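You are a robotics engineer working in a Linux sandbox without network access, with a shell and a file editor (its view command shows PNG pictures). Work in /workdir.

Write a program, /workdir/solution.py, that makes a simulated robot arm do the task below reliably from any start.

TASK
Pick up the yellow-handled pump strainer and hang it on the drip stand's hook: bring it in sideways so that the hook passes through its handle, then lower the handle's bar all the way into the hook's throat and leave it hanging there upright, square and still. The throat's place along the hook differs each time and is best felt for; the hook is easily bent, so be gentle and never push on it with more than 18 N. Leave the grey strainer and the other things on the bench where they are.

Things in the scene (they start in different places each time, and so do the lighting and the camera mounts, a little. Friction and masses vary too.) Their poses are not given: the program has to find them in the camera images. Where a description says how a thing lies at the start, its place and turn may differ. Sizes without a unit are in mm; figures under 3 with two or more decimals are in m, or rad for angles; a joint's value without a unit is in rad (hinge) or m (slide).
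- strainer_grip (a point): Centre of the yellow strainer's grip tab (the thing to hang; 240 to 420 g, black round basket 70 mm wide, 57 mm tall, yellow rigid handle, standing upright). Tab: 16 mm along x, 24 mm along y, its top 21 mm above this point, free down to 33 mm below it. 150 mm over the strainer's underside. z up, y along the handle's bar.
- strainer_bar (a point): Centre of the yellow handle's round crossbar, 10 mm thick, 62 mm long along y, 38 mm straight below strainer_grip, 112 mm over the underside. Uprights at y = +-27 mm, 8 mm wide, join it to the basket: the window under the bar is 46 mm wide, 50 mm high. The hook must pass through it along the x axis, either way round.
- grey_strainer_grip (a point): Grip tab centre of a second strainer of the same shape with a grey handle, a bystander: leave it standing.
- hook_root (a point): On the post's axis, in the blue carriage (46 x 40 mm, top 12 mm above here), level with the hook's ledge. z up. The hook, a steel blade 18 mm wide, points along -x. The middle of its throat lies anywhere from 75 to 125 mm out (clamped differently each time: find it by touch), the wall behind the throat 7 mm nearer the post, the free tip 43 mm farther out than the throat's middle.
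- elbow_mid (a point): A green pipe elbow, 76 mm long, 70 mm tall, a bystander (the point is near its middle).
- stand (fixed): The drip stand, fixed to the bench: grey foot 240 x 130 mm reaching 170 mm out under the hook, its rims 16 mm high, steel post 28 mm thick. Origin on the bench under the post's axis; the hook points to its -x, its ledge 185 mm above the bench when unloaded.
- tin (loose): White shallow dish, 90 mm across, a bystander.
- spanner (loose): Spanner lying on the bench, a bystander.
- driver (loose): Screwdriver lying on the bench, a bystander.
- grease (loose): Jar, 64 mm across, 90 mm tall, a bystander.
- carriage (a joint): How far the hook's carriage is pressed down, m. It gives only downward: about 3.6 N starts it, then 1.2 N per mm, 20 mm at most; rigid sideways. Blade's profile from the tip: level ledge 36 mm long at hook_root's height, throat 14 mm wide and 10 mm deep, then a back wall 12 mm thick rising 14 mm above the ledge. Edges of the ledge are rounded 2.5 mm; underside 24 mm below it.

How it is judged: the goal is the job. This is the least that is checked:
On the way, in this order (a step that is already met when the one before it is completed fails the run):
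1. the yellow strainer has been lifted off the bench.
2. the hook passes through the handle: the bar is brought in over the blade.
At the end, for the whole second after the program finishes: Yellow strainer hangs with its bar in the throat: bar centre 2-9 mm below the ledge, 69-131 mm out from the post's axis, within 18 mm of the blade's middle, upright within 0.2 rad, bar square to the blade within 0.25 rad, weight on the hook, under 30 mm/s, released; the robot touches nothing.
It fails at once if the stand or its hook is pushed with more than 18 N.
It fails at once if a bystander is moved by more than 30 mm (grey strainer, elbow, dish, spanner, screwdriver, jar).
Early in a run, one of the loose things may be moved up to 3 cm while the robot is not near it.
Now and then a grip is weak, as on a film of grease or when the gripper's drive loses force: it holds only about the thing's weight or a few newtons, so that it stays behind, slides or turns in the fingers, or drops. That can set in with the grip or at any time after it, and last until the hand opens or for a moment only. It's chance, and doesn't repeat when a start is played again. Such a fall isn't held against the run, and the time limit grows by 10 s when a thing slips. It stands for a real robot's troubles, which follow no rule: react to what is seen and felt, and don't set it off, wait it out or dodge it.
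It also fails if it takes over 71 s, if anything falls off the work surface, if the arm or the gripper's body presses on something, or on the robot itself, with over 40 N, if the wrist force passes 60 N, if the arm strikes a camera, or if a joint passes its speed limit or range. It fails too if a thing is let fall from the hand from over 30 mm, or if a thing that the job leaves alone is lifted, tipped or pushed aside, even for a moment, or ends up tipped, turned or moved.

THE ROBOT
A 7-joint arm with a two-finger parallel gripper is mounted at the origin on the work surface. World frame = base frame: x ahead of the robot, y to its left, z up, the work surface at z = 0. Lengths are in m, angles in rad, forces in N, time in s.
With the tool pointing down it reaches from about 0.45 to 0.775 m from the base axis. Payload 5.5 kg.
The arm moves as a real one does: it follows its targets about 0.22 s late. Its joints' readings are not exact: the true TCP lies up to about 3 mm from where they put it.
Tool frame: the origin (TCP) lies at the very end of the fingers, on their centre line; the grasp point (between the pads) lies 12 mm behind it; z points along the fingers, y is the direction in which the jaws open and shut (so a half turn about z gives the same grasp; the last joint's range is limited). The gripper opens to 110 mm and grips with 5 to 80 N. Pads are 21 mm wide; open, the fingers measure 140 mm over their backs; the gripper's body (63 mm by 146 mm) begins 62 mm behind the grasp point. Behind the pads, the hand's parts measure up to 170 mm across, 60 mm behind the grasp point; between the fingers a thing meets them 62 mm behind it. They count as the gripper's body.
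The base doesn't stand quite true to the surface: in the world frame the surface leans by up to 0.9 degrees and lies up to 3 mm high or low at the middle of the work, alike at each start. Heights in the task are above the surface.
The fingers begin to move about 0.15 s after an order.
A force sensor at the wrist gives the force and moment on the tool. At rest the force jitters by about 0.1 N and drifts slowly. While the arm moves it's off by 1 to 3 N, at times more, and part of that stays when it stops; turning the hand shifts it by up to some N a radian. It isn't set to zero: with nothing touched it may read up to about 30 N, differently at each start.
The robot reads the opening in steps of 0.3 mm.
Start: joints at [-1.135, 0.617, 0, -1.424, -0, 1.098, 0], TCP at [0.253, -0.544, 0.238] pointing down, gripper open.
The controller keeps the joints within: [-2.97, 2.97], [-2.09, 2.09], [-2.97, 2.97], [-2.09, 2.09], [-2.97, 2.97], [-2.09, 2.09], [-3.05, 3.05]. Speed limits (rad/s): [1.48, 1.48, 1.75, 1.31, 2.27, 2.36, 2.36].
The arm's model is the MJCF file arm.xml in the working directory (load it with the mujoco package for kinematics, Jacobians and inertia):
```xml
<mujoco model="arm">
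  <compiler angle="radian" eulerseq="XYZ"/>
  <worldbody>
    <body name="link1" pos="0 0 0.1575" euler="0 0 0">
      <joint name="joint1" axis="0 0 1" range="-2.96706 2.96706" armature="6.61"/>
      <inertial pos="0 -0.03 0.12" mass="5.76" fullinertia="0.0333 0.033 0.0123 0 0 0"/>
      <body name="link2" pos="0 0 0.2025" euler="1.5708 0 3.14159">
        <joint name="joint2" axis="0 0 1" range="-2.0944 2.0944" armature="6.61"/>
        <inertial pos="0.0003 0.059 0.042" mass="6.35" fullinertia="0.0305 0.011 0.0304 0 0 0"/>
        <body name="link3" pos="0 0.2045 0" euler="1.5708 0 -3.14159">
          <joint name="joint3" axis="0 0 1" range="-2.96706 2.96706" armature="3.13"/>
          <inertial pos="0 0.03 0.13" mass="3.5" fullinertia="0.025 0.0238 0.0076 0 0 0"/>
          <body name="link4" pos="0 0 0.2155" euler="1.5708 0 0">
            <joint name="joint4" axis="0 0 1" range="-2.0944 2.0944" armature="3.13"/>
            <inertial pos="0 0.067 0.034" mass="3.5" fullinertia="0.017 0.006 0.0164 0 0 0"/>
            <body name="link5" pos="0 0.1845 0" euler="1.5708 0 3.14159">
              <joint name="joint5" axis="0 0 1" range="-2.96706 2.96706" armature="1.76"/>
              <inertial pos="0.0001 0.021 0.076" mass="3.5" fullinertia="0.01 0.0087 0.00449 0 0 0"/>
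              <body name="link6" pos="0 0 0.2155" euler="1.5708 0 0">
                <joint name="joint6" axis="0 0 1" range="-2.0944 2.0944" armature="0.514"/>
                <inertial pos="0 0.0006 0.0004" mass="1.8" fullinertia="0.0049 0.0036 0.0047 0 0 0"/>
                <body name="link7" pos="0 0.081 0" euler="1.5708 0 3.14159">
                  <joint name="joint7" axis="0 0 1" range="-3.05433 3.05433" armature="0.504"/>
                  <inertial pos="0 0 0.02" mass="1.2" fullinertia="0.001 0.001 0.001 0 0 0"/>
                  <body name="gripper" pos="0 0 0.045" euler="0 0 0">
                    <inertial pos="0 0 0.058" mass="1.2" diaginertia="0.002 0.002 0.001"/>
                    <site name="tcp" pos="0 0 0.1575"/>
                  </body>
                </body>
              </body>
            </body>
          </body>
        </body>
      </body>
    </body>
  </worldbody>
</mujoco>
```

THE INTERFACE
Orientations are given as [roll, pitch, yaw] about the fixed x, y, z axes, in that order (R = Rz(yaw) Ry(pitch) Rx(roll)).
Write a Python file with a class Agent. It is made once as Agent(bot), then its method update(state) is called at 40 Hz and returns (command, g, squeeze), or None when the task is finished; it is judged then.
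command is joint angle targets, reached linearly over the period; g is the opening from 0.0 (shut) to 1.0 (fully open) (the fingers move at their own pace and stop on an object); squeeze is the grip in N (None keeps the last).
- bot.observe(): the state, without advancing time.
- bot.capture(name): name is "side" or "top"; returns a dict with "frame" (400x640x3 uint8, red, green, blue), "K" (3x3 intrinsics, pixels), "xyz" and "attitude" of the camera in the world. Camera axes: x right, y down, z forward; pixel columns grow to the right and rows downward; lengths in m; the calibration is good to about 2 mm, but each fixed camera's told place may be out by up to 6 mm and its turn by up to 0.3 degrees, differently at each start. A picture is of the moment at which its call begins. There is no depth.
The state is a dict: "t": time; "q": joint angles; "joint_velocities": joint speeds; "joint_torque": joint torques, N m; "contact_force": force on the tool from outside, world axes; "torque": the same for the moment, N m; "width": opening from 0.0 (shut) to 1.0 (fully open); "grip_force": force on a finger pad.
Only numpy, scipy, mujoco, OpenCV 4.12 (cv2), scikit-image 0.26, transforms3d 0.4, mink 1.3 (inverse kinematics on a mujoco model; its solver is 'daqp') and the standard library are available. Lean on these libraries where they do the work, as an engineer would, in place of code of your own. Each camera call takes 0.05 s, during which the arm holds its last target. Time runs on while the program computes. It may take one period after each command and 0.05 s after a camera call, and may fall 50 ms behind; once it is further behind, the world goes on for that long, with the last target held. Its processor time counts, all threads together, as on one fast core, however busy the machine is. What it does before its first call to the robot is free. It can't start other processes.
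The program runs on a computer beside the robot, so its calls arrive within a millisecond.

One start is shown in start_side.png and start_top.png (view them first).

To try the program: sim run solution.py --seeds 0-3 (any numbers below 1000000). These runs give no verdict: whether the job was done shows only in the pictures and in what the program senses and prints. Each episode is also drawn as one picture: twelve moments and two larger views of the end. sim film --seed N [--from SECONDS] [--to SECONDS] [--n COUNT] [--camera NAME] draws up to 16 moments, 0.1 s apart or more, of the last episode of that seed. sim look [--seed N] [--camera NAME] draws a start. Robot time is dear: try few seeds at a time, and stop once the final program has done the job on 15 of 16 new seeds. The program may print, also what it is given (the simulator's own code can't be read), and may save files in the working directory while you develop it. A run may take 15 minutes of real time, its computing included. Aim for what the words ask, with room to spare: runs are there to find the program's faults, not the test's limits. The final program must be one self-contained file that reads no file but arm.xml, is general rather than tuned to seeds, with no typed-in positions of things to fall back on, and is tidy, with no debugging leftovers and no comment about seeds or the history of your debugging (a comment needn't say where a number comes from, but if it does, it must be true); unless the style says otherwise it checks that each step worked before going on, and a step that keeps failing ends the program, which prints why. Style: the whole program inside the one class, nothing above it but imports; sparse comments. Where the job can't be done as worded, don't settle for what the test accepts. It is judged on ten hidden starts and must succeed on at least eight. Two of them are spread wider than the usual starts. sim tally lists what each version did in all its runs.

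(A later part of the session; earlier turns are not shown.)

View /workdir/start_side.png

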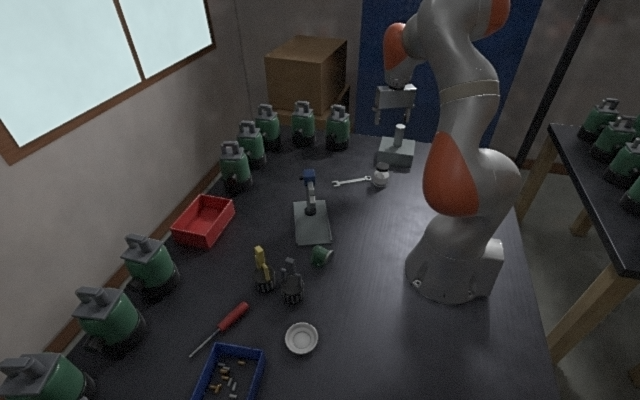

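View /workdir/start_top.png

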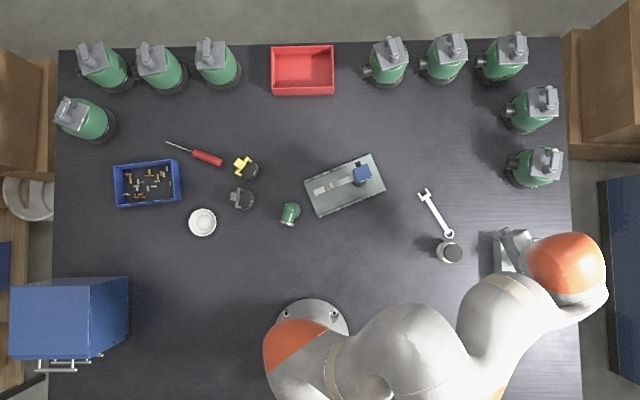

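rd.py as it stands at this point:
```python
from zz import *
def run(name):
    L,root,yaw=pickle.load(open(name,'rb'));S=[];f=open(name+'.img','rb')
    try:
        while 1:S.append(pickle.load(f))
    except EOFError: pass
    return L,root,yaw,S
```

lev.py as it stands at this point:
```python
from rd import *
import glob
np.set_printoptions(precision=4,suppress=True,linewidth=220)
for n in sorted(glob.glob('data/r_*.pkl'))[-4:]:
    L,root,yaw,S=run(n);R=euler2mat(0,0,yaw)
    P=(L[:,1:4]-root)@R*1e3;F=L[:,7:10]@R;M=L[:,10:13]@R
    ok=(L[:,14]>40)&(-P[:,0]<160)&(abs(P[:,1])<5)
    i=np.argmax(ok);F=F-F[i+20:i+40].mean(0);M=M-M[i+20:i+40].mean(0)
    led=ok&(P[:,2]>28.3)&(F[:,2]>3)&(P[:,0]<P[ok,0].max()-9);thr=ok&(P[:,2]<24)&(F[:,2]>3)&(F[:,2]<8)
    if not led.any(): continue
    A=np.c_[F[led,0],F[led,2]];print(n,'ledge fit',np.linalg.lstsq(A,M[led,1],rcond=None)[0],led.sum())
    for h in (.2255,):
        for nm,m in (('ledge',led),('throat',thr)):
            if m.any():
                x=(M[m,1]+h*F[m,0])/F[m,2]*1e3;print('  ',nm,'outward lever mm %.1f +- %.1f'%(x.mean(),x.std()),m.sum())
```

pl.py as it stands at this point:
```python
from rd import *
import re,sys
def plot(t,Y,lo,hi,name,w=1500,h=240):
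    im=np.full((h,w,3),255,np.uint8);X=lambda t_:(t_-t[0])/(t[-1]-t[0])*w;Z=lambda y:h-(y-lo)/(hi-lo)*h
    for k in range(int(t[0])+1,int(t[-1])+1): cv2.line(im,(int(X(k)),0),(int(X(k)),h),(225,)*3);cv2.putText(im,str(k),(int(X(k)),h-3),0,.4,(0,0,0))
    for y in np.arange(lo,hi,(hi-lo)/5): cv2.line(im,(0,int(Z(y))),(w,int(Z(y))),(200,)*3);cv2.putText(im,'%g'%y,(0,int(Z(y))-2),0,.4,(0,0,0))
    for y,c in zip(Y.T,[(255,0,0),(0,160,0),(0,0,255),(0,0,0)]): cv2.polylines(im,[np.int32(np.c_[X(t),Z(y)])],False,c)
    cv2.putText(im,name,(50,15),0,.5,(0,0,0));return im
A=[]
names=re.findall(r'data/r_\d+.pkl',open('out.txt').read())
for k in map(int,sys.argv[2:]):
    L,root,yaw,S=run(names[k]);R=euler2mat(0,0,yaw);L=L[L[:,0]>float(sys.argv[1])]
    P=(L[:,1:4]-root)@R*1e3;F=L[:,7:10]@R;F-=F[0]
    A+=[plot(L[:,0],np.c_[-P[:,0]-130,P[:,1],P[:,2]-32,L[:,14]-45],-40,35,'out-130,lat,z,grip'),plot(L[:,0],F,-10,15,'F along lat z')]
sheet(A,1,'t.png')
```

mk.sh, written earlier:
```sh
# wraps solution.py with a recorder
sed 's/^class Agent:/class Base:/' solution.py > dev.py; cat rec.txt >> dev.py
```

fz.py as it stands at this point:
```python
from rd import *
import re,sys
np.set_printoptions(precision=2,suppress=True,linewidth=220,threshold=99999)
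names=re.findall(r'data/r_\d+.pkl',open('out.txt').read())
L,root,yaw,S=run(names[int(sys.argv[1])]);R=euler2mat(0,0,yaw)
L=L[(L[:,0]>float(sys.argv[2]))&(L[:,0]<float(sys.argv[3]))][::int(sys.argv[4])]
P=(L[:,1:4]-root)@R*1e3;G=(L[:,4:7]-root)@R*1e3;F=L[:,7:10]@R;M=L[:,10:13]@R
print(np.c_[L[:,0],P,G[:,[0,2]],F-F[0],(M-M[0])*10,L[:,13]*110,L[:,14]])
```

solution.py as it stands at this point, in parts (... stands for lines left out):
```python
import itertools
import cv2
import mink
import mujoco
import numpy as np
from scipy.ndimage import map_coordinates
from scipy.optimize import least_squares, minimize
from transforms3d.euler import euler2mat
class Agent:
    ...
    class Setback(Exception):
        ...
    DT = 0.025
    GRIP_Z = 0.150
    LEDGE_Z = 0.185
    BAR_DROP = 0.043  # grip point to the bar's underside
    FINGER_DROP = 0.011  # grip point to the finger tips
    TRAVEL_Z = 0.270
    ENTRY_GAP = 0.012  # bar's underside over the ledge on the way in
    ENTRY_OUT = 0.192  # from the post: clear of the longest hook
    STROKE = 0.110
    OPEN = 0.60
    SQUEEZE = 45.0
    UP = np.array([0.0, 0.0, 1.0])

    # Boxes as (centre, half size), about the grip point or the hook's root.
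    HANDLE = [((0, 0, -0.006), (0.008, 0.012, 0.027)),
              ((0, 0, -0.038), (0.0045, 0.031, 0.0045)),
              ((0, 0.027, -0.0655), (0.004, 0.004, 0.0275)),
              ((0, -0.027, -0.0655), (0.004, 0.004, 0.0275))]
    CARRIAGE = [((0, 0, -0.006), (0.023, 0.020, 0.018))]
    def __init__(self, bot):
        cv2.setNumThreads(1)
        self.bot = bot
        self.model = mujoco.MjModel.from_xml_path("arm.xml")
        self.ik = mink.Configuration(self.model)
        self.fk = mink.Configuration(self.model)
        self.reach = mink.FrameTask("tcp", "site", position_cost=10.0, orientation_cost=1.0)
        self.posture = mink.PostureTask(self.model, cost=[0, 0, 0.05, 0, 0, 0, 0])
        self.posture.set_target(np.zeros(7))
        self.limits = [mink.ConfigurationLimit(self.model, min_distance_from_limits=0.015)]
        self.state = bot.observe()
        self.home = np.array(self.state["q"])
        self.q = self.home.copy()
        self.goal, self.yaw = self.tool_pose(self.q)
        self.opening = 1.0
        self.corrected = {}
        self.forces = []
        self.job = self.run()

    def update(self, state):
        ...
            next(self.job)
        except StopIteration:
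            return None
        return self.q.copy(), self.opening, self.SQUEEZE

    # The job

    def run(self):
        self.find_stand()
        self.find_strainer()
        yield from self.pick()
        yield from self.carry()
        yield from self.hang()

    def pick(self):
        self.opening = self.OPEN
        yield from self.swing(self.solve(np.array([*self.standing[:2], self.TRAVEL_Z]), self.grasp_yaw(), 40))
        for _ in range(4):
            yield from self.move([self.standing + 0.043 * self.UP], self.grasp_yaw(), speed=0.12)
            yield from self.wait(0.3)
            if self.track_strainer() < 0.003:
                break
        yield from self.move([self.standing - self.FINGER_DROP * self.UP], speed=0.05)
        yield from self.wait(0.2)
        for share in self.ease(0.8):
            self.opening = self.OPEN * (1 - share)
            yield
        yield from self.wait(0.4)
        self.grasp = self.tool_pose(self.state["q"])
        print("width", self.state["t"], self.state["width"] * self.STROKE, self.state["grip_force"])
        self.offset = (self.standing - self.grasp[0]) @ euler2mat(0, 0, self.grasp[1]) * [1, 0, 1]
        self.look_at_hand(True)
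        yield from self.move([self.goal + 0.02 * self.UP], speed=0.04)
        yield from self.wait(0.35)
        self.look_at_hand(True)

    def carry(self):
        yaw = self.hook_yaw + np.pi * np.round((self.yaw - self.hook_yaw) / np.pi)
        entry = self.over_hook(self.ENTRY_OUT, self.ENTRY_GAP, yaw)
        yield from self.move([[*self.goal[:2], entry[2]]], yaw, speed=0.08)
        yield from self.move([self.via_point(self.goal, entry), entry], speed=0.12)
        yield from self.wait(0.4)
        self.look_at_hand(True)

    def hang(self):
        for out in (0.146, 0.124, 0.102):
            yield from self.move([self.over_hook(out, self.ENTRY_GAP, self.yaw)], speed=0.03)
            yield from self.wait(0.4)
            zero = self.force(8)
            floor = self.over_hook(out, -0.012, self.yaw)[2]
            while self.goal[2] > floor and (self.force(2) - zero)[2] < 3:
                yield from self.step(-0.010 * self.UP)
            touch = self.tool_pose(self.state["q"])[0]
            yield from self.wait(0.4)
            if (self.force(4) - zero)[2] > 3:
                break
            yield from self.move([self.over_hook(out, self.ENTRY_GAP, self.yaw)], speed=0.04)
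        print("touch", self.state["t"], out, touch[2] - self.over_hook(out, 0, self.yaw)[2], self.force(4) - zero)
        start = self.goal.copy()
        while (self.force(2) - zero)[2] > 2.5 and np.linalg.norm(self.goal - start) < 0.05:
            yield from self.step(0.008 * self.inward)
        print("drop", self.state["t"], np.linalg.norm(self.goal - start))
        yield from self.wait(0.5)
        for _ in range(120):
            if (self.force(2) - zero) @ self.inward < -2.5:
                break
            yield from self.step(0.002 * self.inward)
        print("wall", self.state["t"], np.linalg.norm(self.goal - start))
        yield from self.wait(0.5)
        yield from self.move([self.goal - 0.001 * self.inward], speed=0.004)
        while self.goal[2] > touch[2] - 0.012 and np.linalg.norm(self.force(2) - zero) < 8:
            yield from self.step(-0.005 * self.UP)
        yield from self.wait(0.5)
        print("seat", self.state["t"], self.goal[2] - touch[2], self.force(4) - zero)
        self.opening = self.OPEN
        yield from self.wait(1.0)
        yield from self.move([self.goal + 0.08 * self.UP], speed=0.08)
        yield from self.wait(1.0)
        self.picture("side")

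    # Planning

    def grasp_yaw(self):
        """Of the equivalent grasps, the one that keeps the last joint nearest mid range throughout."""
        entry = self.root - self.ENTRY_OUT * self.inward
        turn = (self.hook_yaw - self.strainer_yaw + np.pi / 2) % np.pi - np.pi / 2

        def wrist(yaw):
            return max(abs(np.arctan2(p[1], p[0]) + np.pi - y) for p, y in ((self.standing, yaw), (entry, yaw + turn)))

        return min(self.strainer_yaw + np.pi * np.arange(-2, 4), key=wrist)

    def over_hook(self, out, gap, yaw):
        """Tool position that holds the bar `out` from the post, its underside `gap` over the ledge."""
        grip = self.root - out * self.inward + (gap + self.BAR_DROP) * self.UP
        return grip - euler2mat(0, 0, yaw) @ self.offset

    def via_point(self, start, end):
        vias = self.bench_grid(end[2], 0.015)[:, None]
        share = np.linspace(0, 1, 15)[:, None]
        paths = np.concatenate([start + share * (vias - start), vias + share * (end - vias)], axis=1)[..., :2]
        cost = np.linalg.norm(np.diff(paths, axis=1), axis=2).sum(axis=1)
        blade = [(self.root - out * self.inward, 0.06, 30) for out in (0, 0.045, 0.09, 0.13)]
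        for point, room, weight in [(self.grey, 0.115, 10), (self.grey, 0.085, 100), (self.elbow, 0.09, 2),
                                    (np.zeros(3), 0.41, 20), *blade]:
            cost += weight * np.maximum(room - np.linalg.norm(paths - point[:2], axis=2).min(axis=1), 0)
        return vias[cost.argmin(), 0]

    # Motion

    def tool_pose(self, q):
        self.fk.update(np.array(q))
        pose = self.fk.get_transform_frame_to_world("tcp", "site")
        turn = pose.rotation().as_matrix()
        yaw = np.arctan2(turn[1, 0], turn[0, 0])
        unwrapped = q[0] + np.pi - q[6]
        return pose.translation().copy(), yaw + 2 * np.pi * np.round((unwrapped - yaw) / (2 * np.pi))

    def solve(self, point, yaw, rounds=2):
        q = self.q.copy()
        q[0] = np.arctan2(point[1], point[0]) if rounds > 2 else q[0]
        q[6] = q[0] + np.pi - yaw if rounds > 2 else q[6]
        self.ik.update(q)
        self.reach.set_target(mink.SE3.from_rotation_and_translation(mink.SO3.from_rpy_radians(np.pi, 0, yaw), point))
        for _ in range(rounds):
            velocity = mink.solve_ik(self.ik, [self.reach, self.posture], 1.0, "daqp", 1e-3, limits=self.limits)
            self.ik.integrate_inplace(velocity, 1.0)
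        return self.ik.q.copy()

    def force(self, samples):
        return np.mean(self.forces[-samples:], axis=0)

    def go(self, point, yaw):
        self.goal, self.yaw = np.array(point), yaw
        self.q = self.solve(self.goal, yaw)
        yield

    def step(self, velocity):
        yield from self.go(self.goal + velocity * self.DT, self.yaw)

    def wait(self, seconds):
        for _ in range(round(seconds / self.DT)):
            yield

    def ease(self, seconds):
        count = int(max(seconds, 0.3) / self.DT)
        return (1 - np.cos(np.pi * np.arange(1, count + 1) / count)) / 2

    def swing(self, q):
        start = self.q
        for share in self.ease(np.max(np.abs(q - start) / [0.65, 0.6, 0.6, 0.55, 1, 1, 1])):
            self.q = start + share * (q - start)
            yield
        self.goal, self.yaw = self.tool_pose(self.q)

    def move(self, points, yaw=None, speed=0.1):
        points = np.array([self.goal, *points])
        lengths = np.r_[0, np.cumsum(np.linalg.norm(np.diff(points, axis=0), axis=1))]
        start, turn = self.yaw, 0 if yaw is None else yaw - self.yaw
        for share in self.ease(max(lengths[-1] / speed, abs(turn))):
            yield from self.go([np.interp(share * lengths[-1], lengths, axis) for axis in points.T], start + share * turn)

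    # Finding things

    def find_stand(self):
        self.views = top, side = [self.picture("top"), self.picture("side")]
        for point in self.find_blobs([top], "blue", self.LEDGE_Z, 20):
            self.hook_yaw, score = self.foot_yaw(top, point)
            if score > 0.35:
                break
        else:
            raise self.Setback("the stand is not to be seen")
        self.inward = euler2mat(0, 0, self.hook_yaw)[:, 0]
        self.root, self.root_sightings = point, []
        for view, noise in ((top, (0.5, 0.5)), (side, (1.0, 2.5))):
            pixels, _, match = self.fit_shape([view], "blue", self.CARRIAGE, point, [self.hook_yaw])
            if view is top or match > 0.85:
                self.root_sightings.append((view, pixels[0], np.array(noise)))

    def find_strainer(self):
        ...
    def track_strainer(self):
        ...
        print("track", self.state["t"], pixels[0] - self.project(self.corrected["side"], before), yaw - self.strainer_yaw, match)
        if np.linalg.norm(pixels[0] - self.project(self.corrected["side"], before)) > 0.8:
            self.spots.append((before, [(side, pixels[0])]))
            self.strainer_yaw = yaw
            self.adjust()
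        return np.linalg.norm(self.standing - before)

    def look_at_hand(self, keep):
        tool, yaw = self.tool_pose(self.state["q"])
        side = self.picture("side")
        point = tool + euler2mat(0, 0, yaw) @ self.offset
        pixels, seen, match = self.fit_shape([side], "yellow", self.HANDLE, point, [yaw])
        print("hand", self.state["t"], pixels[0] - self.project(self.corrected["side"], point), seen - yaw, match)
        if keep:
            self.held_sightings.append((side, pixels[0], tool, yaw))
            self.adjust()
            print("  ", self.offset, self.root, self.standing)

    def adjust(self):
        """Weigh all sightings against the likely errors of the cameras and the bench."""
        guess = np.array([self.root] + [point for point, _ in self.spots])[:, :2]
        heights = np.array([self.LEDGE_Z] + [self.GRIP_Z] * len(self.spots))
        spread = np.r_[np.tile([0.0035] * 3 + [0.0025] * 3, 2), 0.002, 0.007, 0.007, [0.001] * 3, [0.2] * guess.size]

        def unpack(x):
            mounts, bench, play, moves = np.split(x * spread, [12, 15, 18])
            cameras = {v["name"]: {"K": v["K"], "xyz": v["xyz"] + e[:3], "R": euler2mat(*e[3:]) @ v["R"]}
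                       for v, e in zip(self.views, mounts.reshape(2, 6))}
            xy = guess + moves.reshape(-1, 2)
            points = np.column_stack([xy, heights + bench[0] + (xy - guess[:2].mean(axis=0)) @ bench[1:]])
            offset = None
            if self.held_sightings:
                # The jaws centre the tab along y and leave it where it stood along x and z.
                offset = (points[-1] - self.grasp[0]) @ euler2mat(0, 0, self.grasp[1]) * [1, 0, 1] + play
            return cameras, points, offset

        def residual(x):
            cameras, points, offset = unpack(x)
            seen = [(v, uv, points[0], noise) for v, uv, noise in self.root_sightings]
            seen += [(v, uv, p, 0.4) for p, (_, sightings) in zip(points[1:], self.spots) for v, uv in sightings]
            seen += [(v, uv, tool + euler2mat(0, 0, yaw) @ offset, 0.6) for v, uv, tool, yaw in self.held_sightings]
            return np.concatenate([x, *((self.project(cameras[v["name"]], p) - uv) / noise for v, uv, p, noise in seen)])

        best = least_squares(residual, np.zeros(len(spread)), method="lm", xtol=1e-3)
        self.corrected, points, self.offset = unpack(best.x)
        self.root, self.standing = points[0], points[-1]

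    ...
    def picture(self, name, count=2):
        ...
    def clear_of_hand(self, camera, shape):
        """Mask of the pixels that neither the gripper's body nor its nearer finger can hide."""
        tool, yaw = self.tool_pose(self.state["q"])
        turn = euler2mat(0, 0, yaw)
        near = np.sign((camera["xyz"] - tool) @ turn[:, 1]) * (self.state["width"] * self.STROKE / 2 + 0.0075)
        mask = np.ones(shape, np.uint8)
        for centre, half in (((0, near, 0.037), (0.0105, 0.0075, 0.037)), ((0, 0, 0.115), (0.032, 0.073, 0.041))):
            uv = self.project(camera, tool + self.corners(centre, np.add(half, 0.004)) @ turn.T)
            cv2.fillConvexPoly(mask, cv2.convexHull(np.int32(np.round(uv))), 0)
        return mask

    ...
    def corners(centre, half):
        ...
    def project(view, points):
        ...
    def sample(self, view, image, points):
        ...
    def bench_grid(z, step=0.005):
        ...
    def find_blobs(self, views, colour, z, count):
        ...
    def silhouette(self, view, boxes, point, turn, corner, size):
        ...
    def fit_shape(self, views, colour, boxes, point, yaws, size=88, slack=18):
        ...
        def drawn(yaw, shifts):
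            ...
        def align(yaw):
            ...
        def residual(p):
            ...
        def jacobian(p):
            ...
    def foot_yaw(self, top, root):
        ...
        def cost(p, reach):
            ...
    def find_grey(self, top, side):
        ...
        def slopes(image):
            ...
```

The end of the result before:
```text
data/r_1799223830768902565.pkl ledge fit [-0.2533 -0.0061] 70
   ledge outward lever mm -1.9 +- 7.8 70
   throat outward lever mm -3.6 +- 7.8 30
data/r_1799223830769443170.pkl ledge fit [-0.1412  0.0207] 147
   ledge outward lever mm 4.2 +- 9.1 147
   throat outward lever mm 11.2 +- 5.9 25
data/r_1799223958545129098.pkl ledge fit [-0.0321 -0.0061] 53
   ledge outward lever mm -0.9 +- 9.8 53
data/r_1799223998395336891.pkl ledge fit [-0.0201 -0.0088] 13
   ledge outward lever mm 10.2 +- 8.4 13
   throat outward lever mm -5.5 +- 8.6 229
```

```bash
cd /workdir; cat > lev.py <<'E'
from rd import *
import glob
from scipy.ndimage import label
np.set_printoptions(precision=3,suppress=True,linewidth=220)
for n in sorted(glob.glob('data/r_*.pkl'))[-4:]:
    L,root,yaw,S=run(n);R=euler2mat(0,0,yaw)
    P=(L[:,1:4]-root)@R*1e3;F=L[:,7:10]@R;M=L[:,10:13]@R
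    ok=(L[:,14]>40)&(-P[:,0]<160)&(abs(P[:,1])<5);i=np.argmax(ok);f0=F[i:i+30].mean(0)
    lab,k=label(ok&(F[:,2]-f0[2]>3))
    for j in range(1,k+1):
        w=np.where(lab==j)[0][:14];b=np.arange(w[0]-16,w[0]-6)
        df=F[w].mean(0)-F[b].mean(0);dm=M[w].mean(0)-M[b].mean(0)
        print(P[w[0]],df,dm,'lever',[round((dm[1]+h*df[0])/df[2]*1e3,1) for h in (.19,.228)])
    print()
E
python lev.py
```

```text
[-145.324    0.092   30.884] [-0.379 -0.275  4.85 ] [-0.124 -0.027  0.002] lever [np.float64(-20.4), np.float64(-23.4)]
[-128.159    0.088   23.066] [ 0.453 -0.186  4.2  ] [-0.106 -0.097  0.005] lever [np.float64(-2.5), np.float64(1.6)]

[-127.595    0.2     31.956] [-0.379 -0.211  4.749] [-0.097  0.062 -0.006] lever [np.float64(-2.1), np.float64(-5.2)]
[-94.731   0.197  24.392] [ 0.149 -0.518  4.768] [-0.095 -0.006  0.002] lever [np.float64(4.6), np.float64(5.8)]

[-145.327    0.077   31.17 ] [-0.028 -0.094  3.433] [-0.095 -0.026 -0.004] lever [np.float64(-9.1), np.float64(-9.4)]
[-124.843    0.1     37.335] [-0.08  -0.204  5.89 ] [-0.135 -0.056 -0.014] lever [np.float64(-12.0), np.float64(-12.6)]

[-145.351    0.078   31.161] [ 0.24  -0.178  3.733] [-0.104 -0.04  -0.   ] lever [np.float64(1.6), np.float64(4.1)]
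[-127.96     0.101   23.146] [ 0.048 -0.125  3.418] [-0.081 -0.011  0.005] lever [np.float64(-0.4), np.float64(0.1)]
[-128.386    0.081   23.132] [ 0.68  -0.209  4.192] [-0.102 -0.108  0.005] lever [np.float64(5.0), np.float64(11.2)]
[-129.023    0.077   23.227] [ 0.067 -0.08   3.833] [-0.101 -0.082  0.012] lever [np.float64(-18.1), np.float64(-17.4)]
[-129.702    0.063   23.309] [ 0.552 -0.012  1.925] [-0.057 -0.102  0.007] lever [np.float64(1.5), np.float64(12.4)]
[-128.385    0.078   23.215] [ 0.11  -0.066  3.637] [-0.089 -0.082  0.008] lever [np.float64(-16.7), np.float64(-15.6)]
[-128.398    0.146   22.614] [0.273 0.135 0.354] [ 0.016 -0.055  0.009] lever [np.float64(-7.7), np.float64(21.7)]
[-128.394    0.084   22.574] [ 0.159 -0.359  4.077] [-0.103 -0.043  0.005] lever [np.float64(-3.1), np.float64(-1.6)]
```

```bash
cd /workdir; python - <<'E'
s=open('solution.py').read()
def between(a,b,new):
    global s
    i=s.index(a);j=s.index(b,i) if b else len(s);s=s[:i]+new+s[j:]
s=s.replace("        self.corrected = {}\n","        self.holding = False\n        self.corrected = {}\n")
s=s.replace("    STROKE = 0.110\n","    PROBES = (0.146, 0.124, 0.102)  # one of them is well on the ledge, wherever the throat is\n    STROKE = 0.110\n")
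between("    def run(self):","    # Planning",'''    def run(self):
        for attempt in range(4):
            try:
                self.survey(attempt == 0)
                yield from self.pick()
                yield from self.carry()
                ledge = yield from self.find_throat()
                yield from self.seat(ledge)
                yield from self.let_go()
                print("The strainer hangs in the throat.")
                return
            except self.Setback as why:
                print(f"Attempt {attempt + 1} failed at {self.state['t']:.1f} s: {why}.")
            yield from self.recover()
        print("Giving up.")

    def pick(self):
        self.opening = self.OPEN
        yaw = self.grasp_yaw()
        yield from self.swing(self.pose_over(self.standing, yaw))
        for _ in range(4):
            yield from self.move([self.standing + 0.043 * self.UP], self.grasp_yaw(), speed=0.12)
            yield from self.wait(0.3)
            if self.track_strainer() < 0.003:
                break
        else:
            raise self.Setback("the strainer keeps moving")
        yield from self.move([self.standing - self.FINGER_DROP * self.UP], speed=0.05, limit=8)
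        yield from self.wait(0.2)
        yield from self.set_jaws(0.0, 0.8)
        yield from self.wait(0.25)
        if abs(self.state["width"] * self.STROKE - 0.024) > 0.003:
            raise self.Setback("the jaws did not close on the tab")
        self.holding = True
        self.grasp = self.tool_pose(self.state["q"])
        self.offset = (self.standing - self.grasp[0]) @ euler2mat(0, 0, self.grasp[1]) * [1, 0, 1]
        self.route = [self.goal]
        self.check_hand(5.0)
        yield from self.move([self.goal + 0.016 * self.UP], speed=0.04)
        yield from self.wait(0.3)
        self.check_hand(2.0)

    def carry(self):
        yaw = self.hook_yaw + np.pi * np.round((self.yaw - self.hook_yaw) / np.pi)
        entry = self.over_hook(self.ENTRY_OUT, self.ENTRY_GAP, yaw)
        if self.by_hook(self.goal):
            yield from self.move([self.goal - (self.ENTRY_OUT - self.out(self.goal)) * self.inward], speed=0.03, limit=5)
        yield from self.move([[*self.goal[:2], entry[2]]], yaw, speed=0.09)
        self.route = [self.via_point(self.goal, entry), self.goal]
        yield from self.move([self.route[0], entry], speed=0.13)
        yield from self.wait(0.35)
        self.check_hand(3.5)

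    def find_throat(self):
        """Land the bar on the ledge and slide it in until it runs off. Returns the tool's height on the ledge."""
        for out in self.PROBES:
            yield from self.move([self.over_hook(out, self.ENTRY_GAP, self.yaw)], speed=0.035, limit=4)
            yield from self.wait(0.3)
            self.zero = self.force(6)
            touch = yield from self.feel(-self.UP, 0.010, self.ENTRY_GAP + 0.010, 0.0019)
            print("probe", self.state["t"], out, touch is not None and touch[2] - self.over_hook(out, 0, self.yaw)[2], self.load())
            if touch is not None and self.load() @ self.inward > -1.5:
                self.on_hook = True
                ledge = yield from self.slide()
                if ledge is not None:
                    return ledge
                self.on_hook = False
            yield from self.move([self.over_hook(self.out(self.bar()) + 0.001, self.ENTRY_GAP, self.yaw)], speed=0.04)
        raise self.Setback("no ledge was felt")

    def slide(self):
        start, pressed = self.goal, self.load(6)[2]
        while self.load()[2] > 0.45 * pressed:
            gone = (self.goal - start) @ self.inward
            if self.load() @ self.inward < -4.5:
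                if gone < 0.005:
                    return None  # the bar is against the hook's tip
                raise self.Setback("the bar is blocked on the ledge")
            if gone > 0.048:
                raise self.Setback("the ledge does not end")
            yield from self.step((0.003 if gone < 0.0015 else 0.008) * self.inward + 0.003 * (self.load()[2] > 6.5) * self.UP)
        print("drop", self.state["t"], self.goal - start)
        return self.goal[2] + 0.0019

    def seat(self, ledge):
        """Find the wall with the tab, stand just off it, and lower the bar as far as it goes."""
        yield from self.wait(0.3)
        for _ in range(2):
            wall = yield from self.feel(self.inward, 0.002, 0.006, -0.0007, 1.5)
            if wall is None:
                raise self.Setback("no wall was felt behind the throat")
            floor = yield from self.feel(-self.UP, 0.006, self.goal[2] - ledge + 0.013, 0.0008)
            if floor is None:
                raise self.Setback("nothing carries the bar")
            print("seat", self.state["t"], self.out(self.bar()), ledge - floor[2], self.load(6))
            if ledge - floor[2] > 0.0065 and self.load(6)[2] > 2:
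                return
            yield from self.move([self.goal + 0.003 * self.UP], speed=0.01)
            yield from self.wait(0.3)
        raise self.Setback("the bar does not go down into the throat")

    def let_go(self):
        hung = self.bar() + 0.038 * self.UP
        yield from self.release()
        yield from self.wait(0.8)
        side = self.picture("side")
        pixels, yaw, match = self.fit_shape([side], "yellow", self.HANDLE, hung, [self.hook_yaw])
        print("hung", self.state["t"], pixels[0] - self.project(self.corrected["side"], hung), yaw - self.hook_yaw, match)
        if match < 0.6 or np.linalg.norm(pixels[0] - self.project(self.corrected["side"], hung)) > 4:
            raise self.Setback("the strainer is not where it was hung")

    def release(self):
        self.holding = self.on_hook = False
        self.opening = self.state["width"] - 0.02
        yield from self.set_jaws(self.OPEN, 0.7)
        yield from self.wait(0.2)
        yield from self.move([[*self.goal[:2], self.TRAVEL_Z]], speed=0.09)

    def recover(self):
        """Put down whatever is still held, and clear the cameras' view."""
        try:
            yield from self.wait(0.3)
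            if self.holding:
                if not self.on_hook and len(self.route) > 1:
                    back = self.over_hook(self.ENTRY_OUT, self.ENTRY_GAP, self.yaw)
                    yield from self.move([[*self.goal[:2], back[2]], back], speed=0.05)
                    yield from self.move(self.route, speed=0.13)
                    yield from self.move([self.grasp[0] + 0.035 * self.UP], speed=0.08)
                    yield from self.wait(0.3)
                self.zero = self.force(6)
                yield from self.feel(-self.UP, 0.012, self.goal[2] - self.grasp[0][2] + 0.003 if not self.on_hook else 0.01, 0.0, 1.8)
        except self.Setback as why:
            print(f"While putting it down: {why}.")
        yield from self.release()
        yield from self.swing(self.home)
        yield from self.wait(0.3)

''')
s=s.replace("        self.holding = False\n        self.corrected","        self.holding = self.on_hook = False\n        self.corrected")
s=s.replace('''    def via_point''','''    def out(self, point):
        return (self.root - point) @ self.inward

    def by_hook(self, point):
        return self.out(point) < self.ENTRY_OUT and abs(np.cross(self.inward, point - self.root)[2]) < 0.06

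    def bar(self):
        return self.goal + euler2mat(0, 0, self.yaw) @ self.offset - 0.038 * self.UP

    def via_point''')
between("    def solve(self","    def ease",'''    def solve(self, q, point, yaw, rounds=2):
        self.ik.update(q)
        self.reach.set_target(mink.SE3.from_rotation_and_translation(mink.SO3.from_rpy_radians(np.pi, 0, yaw), point))
        for _ in range(rounds):
            velocity = mink.solve_ik(self.ik, [self.reach, self.posture], 1.0, "daqp", 1e-3, limits=self.limits)
            self.ik.integrate_inplace(velocity, 1.0)
        return self.ik.q.copy()

    def pose_over(self, point, yaw):
        q = self.home.copy()
        q[0] = np.arctan2(point[1], point[0])
        q[6] = q[0] + np.pi - yaw
        return self.solve(q, np.array([*point[:2], self.TRAVEL_Z]), yaw, 30)

    def force(self, samples):
        return np.mean(self.forces[-samples:], axis=0)

    def load(self, samples=2):
        return self.force(samples) - self.zero

    def tick(self):
        yield
        if self.holding and self.state["width"] * self.STROKE < 0.019:
            self.holding = False
            raise self.Setback("the strainer slipped out of the jaws")

    def go(self, point, yaw):
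        self.goal, self.yaw = np.array(point), yaw
        self.q = self.solve(self.q, self.goal, yaw)
        yield from self.tick()

    def step(self, velocity):
        yield from self.go(self.goal + velocity * self.DT, self.yaw)

    def wait(self, seconds):
        for _ in range(round(seconds / self.DT)):
            yield from self.tick()

    def set_jaws(self, opening, seconds):
        start = self.opening
        for share in self.ease(seconds):
            self.opening = start + share * (opening - start)
            yield

    def feel(self, direction, speed, distance, press, threshold=2.0):
        """Creep until something resists, then stand `press` beyond that place. Returns the place, or None."""
        start, lag = self.goal, 0.0
        while lag < 0.3:
            if (self.goal - start) @ direction < distance:
                yield from self.step(speed * direction)
            else:
                lag += self.DT
                yield from self.tick()
            if -self.load() @ direction > threshold or np.linalg.norm(self.load()) > 2 * threshold:
                behind = (self.goal - self.tool_pose(self.state["q"])[0]) @ direction + 2 * speed * self.DT
                touch = self.goal - behind * direction
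                yield from self.go(touch + press * direction, self.yaw)
                yield from self.wait(0.4)
                return touch
        return None

''')
between("    def move(self","    # Finding things",'''    def move(self, points, yaw=None, speed=0.1, limit=np.inf):
        """Follow the points; on meeting more than `limit` newtons, draw back and give up."""
        points = np.array([self.goal, *points])
        lengths = np.r_[0, np.cumsum(np.linalg.norm(np.diff(points, axis=0), axis=1))]
        start, turn, before = self.yaw, 0 if yaw is None else yaw - self.yaw, self.force(4)
        for share in self.ease(max(lengths[-1] / speed, abs(turn))):
            yield from self.go([np.interp(share * lengths[-1], lengths, axis) for axis in points.T], start + share * turn)
            if np.linalg.norm(self.force(1) - before) > limit:
                here = self.tool_pose(self.state["q"])[0]
                yield from self.go(here + 0.5 * (here - self.goal), self.yaw)
                raise self.Setback("something was in the way")

''')
between("    def find_stand","        for point in self.find_blobs([top]",'''    def survey(self, first):
        self.views = [self.picture("top"), self.picture("side")]
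        if first or not hasattr(self, "root"):
            self.find_stand(*self.views)
        self.find_strainer()

    def find_stand(self, top, side):
''')
between("    def look_at_hand","    def adjust",'''    def check_hand(self, tolerance):
        """See that the handle is where the hand should be holding it, to so many pixels."""
        tool, yaw = self.tool_pose(self.state["q"])
        side = self.picture("side")
        point = tool + euler2mat(0, 0, yaw) @ self.offset
        pixels, seen, match = self.fit_shape([side], "yellow", self.HANDLE, point, [yaw])
        error = pixels[0] - self.project(self.corrected["side"], point)
        print("hand", self.state["t"], error, round(seen - yaw, 2), match, round(self.state["grip_force"]))
        if match < 0.5 or np.linalg.norm(error) > tolerance:
            raise self.Setback("the strainer has shifted in the jaws")
        self.held_sightings.append((side, pixels[0], tool, yaw))
        self.adjust()

''')
s=s.replace('''        near = np.sign((camera["xyz"] - tool) @ turn[:, 1]) * (self.state["width"] * self.STROKE / 2 + 0.0075)
''','''        apart = self.state["width"] * self.STROKE / 2 + 0.0075
        fingers = [((0, y, 0.037), (0.0105, 0.0075, 0.037)) for y in (-apart, apart)]
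''').replace("(((0, near, 0.037), (0.0105, 0.0075, 0.037)), ((0, 0, 0.115), (0.032, 0.073, 0.041))):","[*fingers, ((0, 0, 0.115), (0.032, 0.073, 0.041))]:").replace("neither the gripper's body nor its nearer finger can hide","the hand can neither hide nor mirror things in")
open('solution.py','w').write(s)
E
sh mk.sh; sim run dev.py --seeds 0-7 | tee out.txt | grep -v drawn
```

```text
seed 0: ran (25.02 s, 0.17 s of it while the program computed)
  peaks (forces smoothed over 0.04 s; joint_speed as a share of its limit): {'wrist_N': 3.6, 'joint_speed': 0.69}
  printed:
    data/r_1799224201418802008.pkl
    found 0.95848775 [0.6332 0.298  0.1492] 1.2247064888080883 [ 0.453  -0.2216  0.185 ] -1.9684805884773162 [0.452 0.274 0.057] [0.33  0.025 0.035]
    track 3.6917 [ 2.7279 -3.7441] 0.013474228499604779 0.93771994
    track 4.3667 [-0.1795 -0.4527] -0.0003289487106898914 0.9579682
    hand 6.7917 [0.6972 1.2007] 0.04 0.89980274 44
    hand 7.5667 [-0.0098  0.3965] 0.04 0.9038357 44
    hand 11.4917 [-1.0146  0.2271] 0.0 0.92751664 44
    probe 15.2667 0.146 -0.0019051667987501075 [-0.6   -0.     4.839]
    drop 17.5167 [-0.006  -0.0142  0.    ]
    seat 21.2667 0.1292919557859505 0.008008562055193374 [-0.7971 -0.0934  3.8589]
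    hung 23.6167 [-0.2267 -0.9578] -0.15177586412569877 0.9180774
    The strainer hangs in the throat.
seed 1: ran (29.26 s, 0.18 s of it while the program computed)
  peaks (forces smoothed over 0.04 s; joint_speed as a share of its limit): {'wrist_N': 3.86, 'joint_speed': 0.66}
  printed:
    data/r_1799224201418318865.pkl
    found 0.9256178 [0.5391 0.06   0.1507] 1.1569263650413035 [ 0.5301 -0.2996  0.1853] -1.2137103707267471 [0.456 0.21  0.057] [0.355 0.06  0.035]
    track 3.3833 [-4.8548 -3.062 ] 0.010200305248423858 0.95442504
    track 4.0583 [-0.1359  0.1256] 0.014186871719128025 0.95248336
    hand 6.4833 [1.2349 2.278 ] 0.06 0.87945265 44
    hand 7.2583 [0.0389 0.999 ] 0.06 0.88279396 44
    hand 10.0333 [-1.8198 -0.5051] 0.08 0.942432 44
    probe 14.1583 0.146 False [-0.166   0.4011  0.0169]
    probe 17.6583 0.124 -0.0011931567169941315 [-0.2795  0.6548  4.926 ]
    drop 21.8083 [ 0.0107 -0.0288  0.    ]
    seat 25.5083 0.09205329559750247 0.007880010912208413 [-0.0892  0.4009  4.5949]
    hung 27.8583 [-0.3043  0.0879] 0.10461559168965984 0.9379114
    The strainer hangs in the throat.
seed 2: ran (27.77 s, 0.32 s of it while the program computed)
  peaks (forces smoothed over 0.04 s; joint_speed as a share of its limit): {'wrist_N': 4.32, 'joint_speed': 0.68}
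  printed:
    data/r_1799224201418317236.pkl
    found 0.92172253 [0.5839 0.2659 0.1494] 1.7183274918909923 [ 0.4221 -0.3437  0.1848] -1.9048414509908156 [0.492 0.222 0.057] [ 0.415 -0.005  0.035]
    track 3.8417 [-6.1043  1.4686] -0.012130859541181094 0.95901567
    track 4.5167 [-0.1807  0.1439] 0.003058566553123754 0.9611429
    hand 6.9417 [-1.8838  1.2203] 0.03 0.9090071 44
    hand 7.7167 [-0.5443  0.5832] 0.03 0.9055957 44
    hand 12.5667 [-0.5266  0.2366] 0.06 0.9057509 44
    probe 16.1917 0.146 -0.00019172293944891283 [-0.8537  0.5877  5.1467]
    drop 20.1917 [-0.0097 -0.0279  0.    ]
    seat 24.0167 0.11497561388482662 0.007892566097449039 [-1.074  -0.1811  4.3132]
    hung 26.3667 [-0.1949 -0.958 ] -0.1215776297276645 0.9293724
    The strainer hangs in the throat.
seed 3: ran (36.83 s, 0.28 s of it while the program computed)
  peaks (forces smoothed over 0.04 s; joint_speed as a share of its limit): {'wrist_N': 19.33, 'joint_speed': 0.68}
  printed:
    data/r_1799224201418338048.pkl
    found 0.92728066 [0.4944 0.1917 0.1496] 0.40038646637623254 [ 0.3983 -0.244   0.1851] -1.509017572399042 [0.388 0.242 0.057] [0.405 0.055 0.035]
    track 3.5917 [-4.727  0.377] -0.07413189355323135 0.8774245
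    track 4.2667 [ 0.155  -0.2984] 0.005976935497831792 0.8916204
    hand 6.6917 [-0.6151  9.7254] -0.04 0.856966 44
    Attempt 1 failed at 6.7 s: the strainer has shifted in the jaws.
    found 0.9351057 [0.5103 0.1938 0.1495] 0.279454210085906 [ 0.3984 -0.2437  0.1851] -1.509017572399042 [0.388 0.242 0.057] [0.405 0.055 0.035]
    track 16.1833 [0.2747 1.4159] -0.017106473861107196 0.9321946
    track 16.8583 [0.0761 0.2244] -0.00453437771766485 0.92592406
    hand 19.2833 [0.1194 3.545 ] -0.02 0.8478539 45
    hand 20.0833 [0.6413 0.6732] -0.04 0.81807256 45
    hand 24.2583 [-0.6926 -2.9887] 0.04 0.92197585 45
    probe 27.7583 0.146 -0.00117591298525771 [-0.5459  0.3551  4.5747]
    drop 29.7083 [ 0.0008 -0.013   0.    ]
    seat 33.0833 0.1324368066256019 0.007987715131305334 [-0.0185 -2.9925  4.2712]
    hung 35.4333 [ 0.2175 -1.6701] -0.10114042427121706 0.9441482
    The strainer hangs in the throat.
seed 4: ran (28.27 s, 0.2 s of it while the program computed)
  peaks (forces smoothed over 0.04 s; joint_speed as a share of its limit): {'wrist_N': 5.04, 'joint_speed': 0.68}
  printed:
    data/r_1799224236099502271.pkl
    found 0.94029284 [0.5745 0.1355 0.1495] 1.2434340374017032 [ 0.596  -0.1458  0.1848] -1.920836298124596 [0.448 0.166 0.057] [0.37  0.035 0.035]
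    track 3.425 [-4.1897 -2.7499] -0.013315437994065649 0.963377
    track 4.1 [-0.0653 -0.0456] 0.011496574112874525 0.9612149
    hand 6.525 [0.5938 1.6584] 0.06 0.8958114 45
    hand 7.3 [-0.1311  0.5824] 0.08 0.90219307 45
    hand 9.5 [0.1088 0.5522] 0.04 0.89349216 45
    probe 13.7 0.146 False [-0.0621  0.3748 -0.0566]
    probe 17.1 0.124 -0.0002324871892913083 [-0.7814  0.2917  5.2039]
    drop 21.1 [-0.0101 -0.0276  0.    ]
    seat 24.525 0.09375353509444093 0.007809626154766325 [-0.9141  0.1629  4.4291]
    hung 26.875 [-0.3084 -1.5386] -0.04475236791762183 0.92225564
    The strainer hangs in the throat.
seed 5: stopped at 4.59 s: the force at the wrist passed 60 N (4.59 s, 0.14 s of it while the program computed)
  peaks (forces smoothed over 0.04 s; joint_speed as a share of its limit): {'wrist_N': 67.62, 'joint_speed': 0.68}
  printed:
    data/r_1799224241342841985.pkl
    found 0.9488642 [0.5168 0.2697 0.1494] 1.2168509167445645 [ 0.6003 -0.3468  0.1852] -1.7496747153023968 [0.632 0.238 0.057] [0.405 0.035 0.035]
    track 3.7417 [0.1329 0.2786] -0.002592204677090315 0.966944
seed 6: ran (29.92 s, 0.2 s of it while the program computed)
  peaks (forces smoothed over 0.04 s; joint_speed as a share of its limit): {'wrist_N': 3.25, 'joint_speed': 0.69}
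  printed:
    data/r_1799224246901210517.pkl
    found 0.9389811 [0.4587 0.2342 0.149 ] 0.2722287678644707 [ 0.5135 -0.1761  0.1851] -1.6741163568037067 [0.628 0.178 0.057] [0.395 0.075 0.035]
    track 3.8 [-6.9237 -0.7706] -0.06104079753497091 0.86971027
    track 4.475 [-0.5378  0.0792] 0.04480587663777133 0.8891941
    hand 6.9 [-0.9364  2.7483] -0.07 0.8158576 45
    hand 7.675 [ 0.3547 -0.0043] -0.11 0.77280575 45
    hand 11.175 [-0.5765 -1.8247] -0.07 0.8961186 45
    probe 15.275 0.146 False [0.1069 0.3827 0.3599]
    probe 18.675 0.124 -0.00016536518190829463 [-0.9507  0.4336  5.3071]
    drop 22.475 [-0.0029 -0.0276  0.    ]
    seat 26.175 0.09492772186126446 0.00786092574546704 [-0.81    0.2759  4.1565]
    hung 28.525 [-0.0229 -1.5854] -0.08931681690750093 0.9316771
    The strainer hangs in the throat.
seed 7: ran (25.58 s, 0.21 s of it while the program computed)
  peaks (forces smoothed over 0.04 s; joint_speed as a share of its limit): {'wrist_N': 3.66, 'joint_speed': 0.69}
  printed:
    data/r_1799224249574564244.pkl
    found 0.9173267 [0.6411 0.1947 0.1496] 1.912938344018579 [ 0.4819 -0.3384  0.185 ] -1.7999735583317225 [0.448 0.254 0.057] [0.375 0.005 0.035]
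    track 3.5083 [ 5.2029 -0.6846] 0.012862399998045504 0.94933474
    track 4.1833 [ 0.0782 -0.0751] -0.0014814575484904946 0.9483612
    hand 6.6083 [-0.201   1.0477] -0.0 0.9247344 45
    hand 7.4083 [-0.1089  0.5545] 0.0 0.91792995 45
    hand 11.4083 [-0.2926 -0.0378] 0.03 0.9224619 45
    probe 15.0333 0.146 -0.0003941728223327834 [-0.2234 -0.2094  4.5499]
    drop 18.3333 [-0.0054 -0.0233  0.    ]
    seat 21.8333 0.12117609387684722 0.007714296454447489 [-0.4687 -0.217   3.8902]
    hung 24.1833 [-0.0736 -1.5044] -0.10692788553007637 0.927579
    The strainer hangs in the throat.
8 run
```

```bash
cd /workdir; python fz.py 5 2.6 5 4 | cut -c1-90; sim film --seed 5 --from 3.4 --to 4.6 --n 12 --camera side
cat > im.py <<'E'
from rd import *
import re,sys
A=[];names=re.findall(r'data/r_\d+.pkl',open('out.txt').read())
for k in map(int,sys.argv[1:]):
  L,root,yaw,S=run(names[k])
  for t,nm,c in S[4::2]:
    if nm=='top' or abs(L[np.argmin(abs(L[:,0]-t)),2]+.544)<.01: continue
    p=L[np.argmin(abs(L[:,0]-t)),1:4].copy();p[2]=min(p[2],.22);u=proj(c,p-[0,0,.04])[0].round()
    im=crop(255*(c['frame']/255)**.8,u,36,5);cv2.putText(im,'%d: %.1f'%(k,t),(5,20),0,.6,(255,0,0));A.append(im)
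sheet(A,5,'t.png')
E
python im.py 3 6; cp t.png s.png; python pl.py 4 3
```

View /workdir/s.png

View /workdir/t.png

```text
[[   2.62 -537.17 -152.71   82.55  255.79   52.33    0.      0.      0.      0.      0.   
 [   2.72 -559.09 -167.28   83.44  255.79   52.33    0.07   -0.31   -0.01   -0.14    0.08 
 [   2.82 -574.8  -178.63   84.09 -591.79   84.52    0.86    0.16    0.37   -0.24    0.2  
 [   2.92 -584.45 -186.     84.49 -591.79   77.42    0.9    -0.08   -0.11   -0.11    0.04 
 [   3.02 -589.   -189.5    83.33 -591.79   62.55    1.63    0.31    1.19    0.19   -0.47 
 [   3.12 -590.8  -190.88   77.21 -591.79   43.61    2.31    0.01    1.34    0.3    -0.71 
 [   3.22 -591.56 -191.3    65.21 -591.79   25.26    1.9     1.45    1.63    0.79   -0.59 
 [   3.32 -591.84 -191.47   49.06 -591.79   12.06    2.58   -0.16    1.24    0.37   -0.84 
 [   3.42 -591.91 -191.59   32.49 -591.79    7.26    2.17   -0.58   -1.28    0.31   -0.59 
 [   3.52 -591.84 -191.75   19.37 -591.79    7.26    1.76    0.38   -1.92    0.43   -0.81 
 [   3.62 -591.78 -191.86   12.14 -591.79    7.26    2.19   -0.05   -1.49    0.52   -0.99 
 [   3.72 -591.77 -191.87    9.12 -591.79    7.26    1.91    0.63   -0.61    0.62   -0.82 
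 [   3.92 -591.78 -191.86    7.52 -591.79    6.12    2.41    0.36   -0.29    0.47   -0.96 
 [   4.02 -591.8  -191.84    7.19 -591.79    2.78    2.25    0.49    0.15    0.49   -0.97 
 [   4.12 -591.81 -191.82    5.98 -591.79   -2.47    2.13    0.32    0.36    0.56   -0.81 
 [   4.22 -591.82 -191.81    3.18 -591.79   -9.18    2.18    0.8     0.33    0.53   -0.96 
 [   4.32 -591.83 -191.8    -1.34 -591.79  -16.79    2.14    0.41    0.31    0.61   -0.77 
 [   4.42 -591.83 -191.79   -7.33 -591.79  -24.64    1.68    0.98    0.41    0.8    -0.7  
picture: /workdir/pics/part_2_5.png
```

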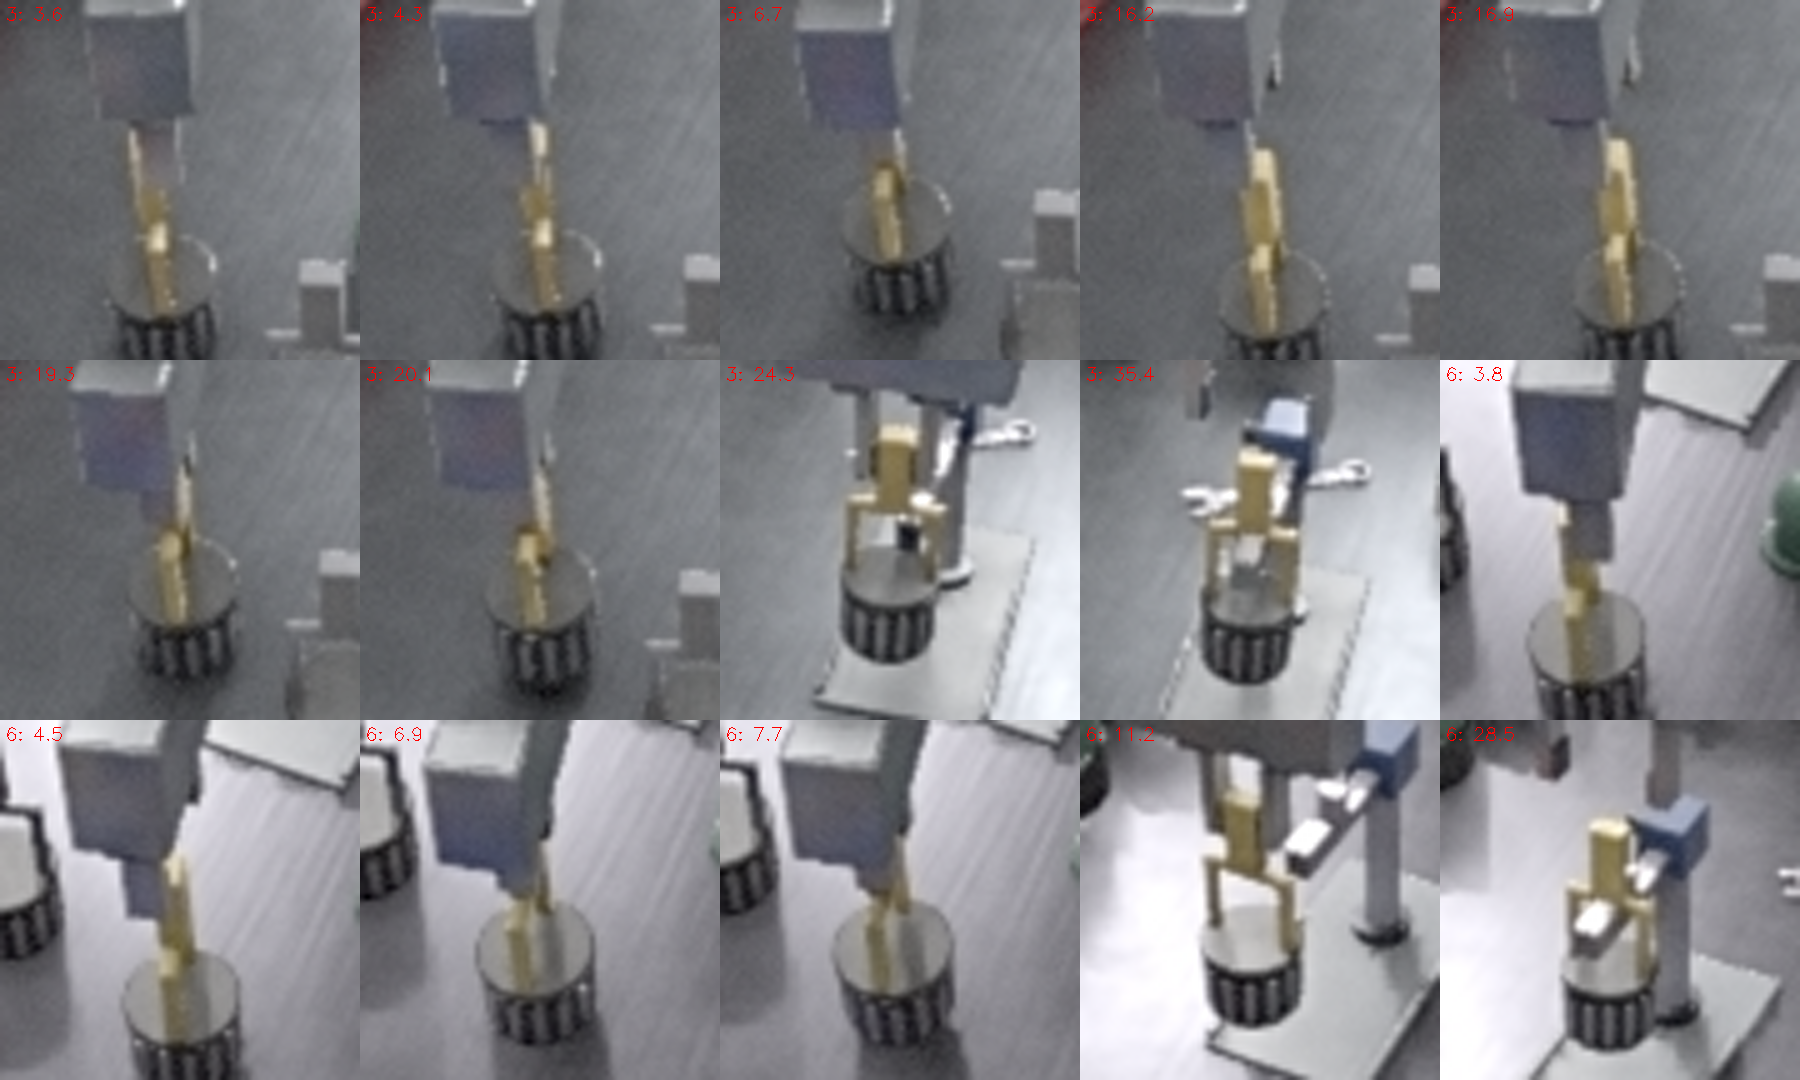

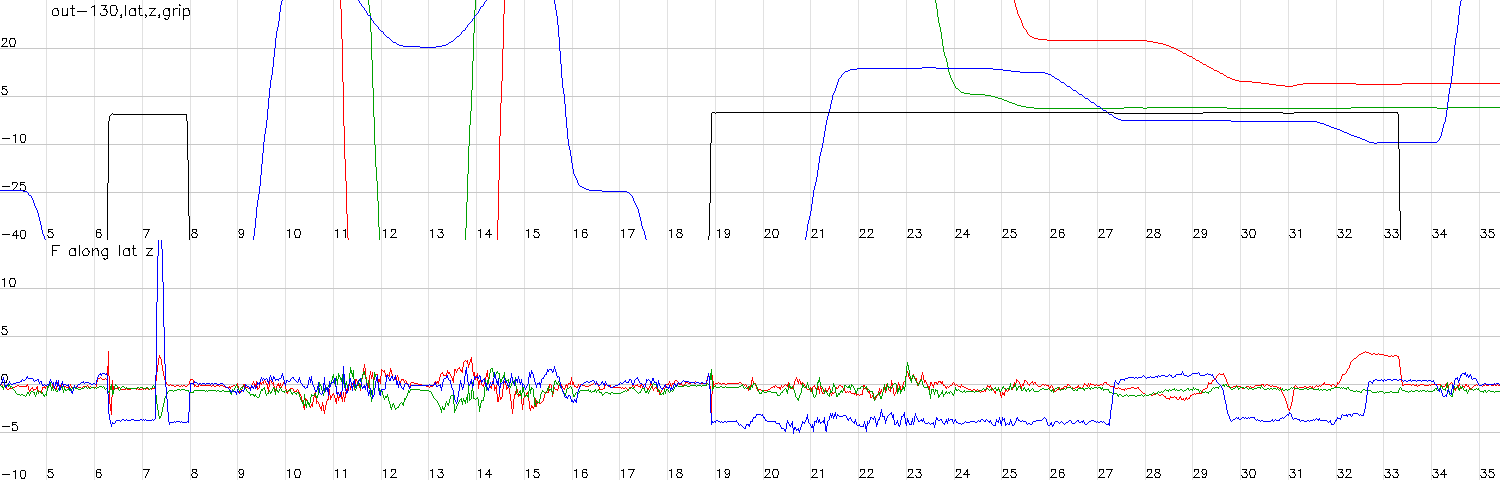

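View /workdir/pics/part_2_5.png

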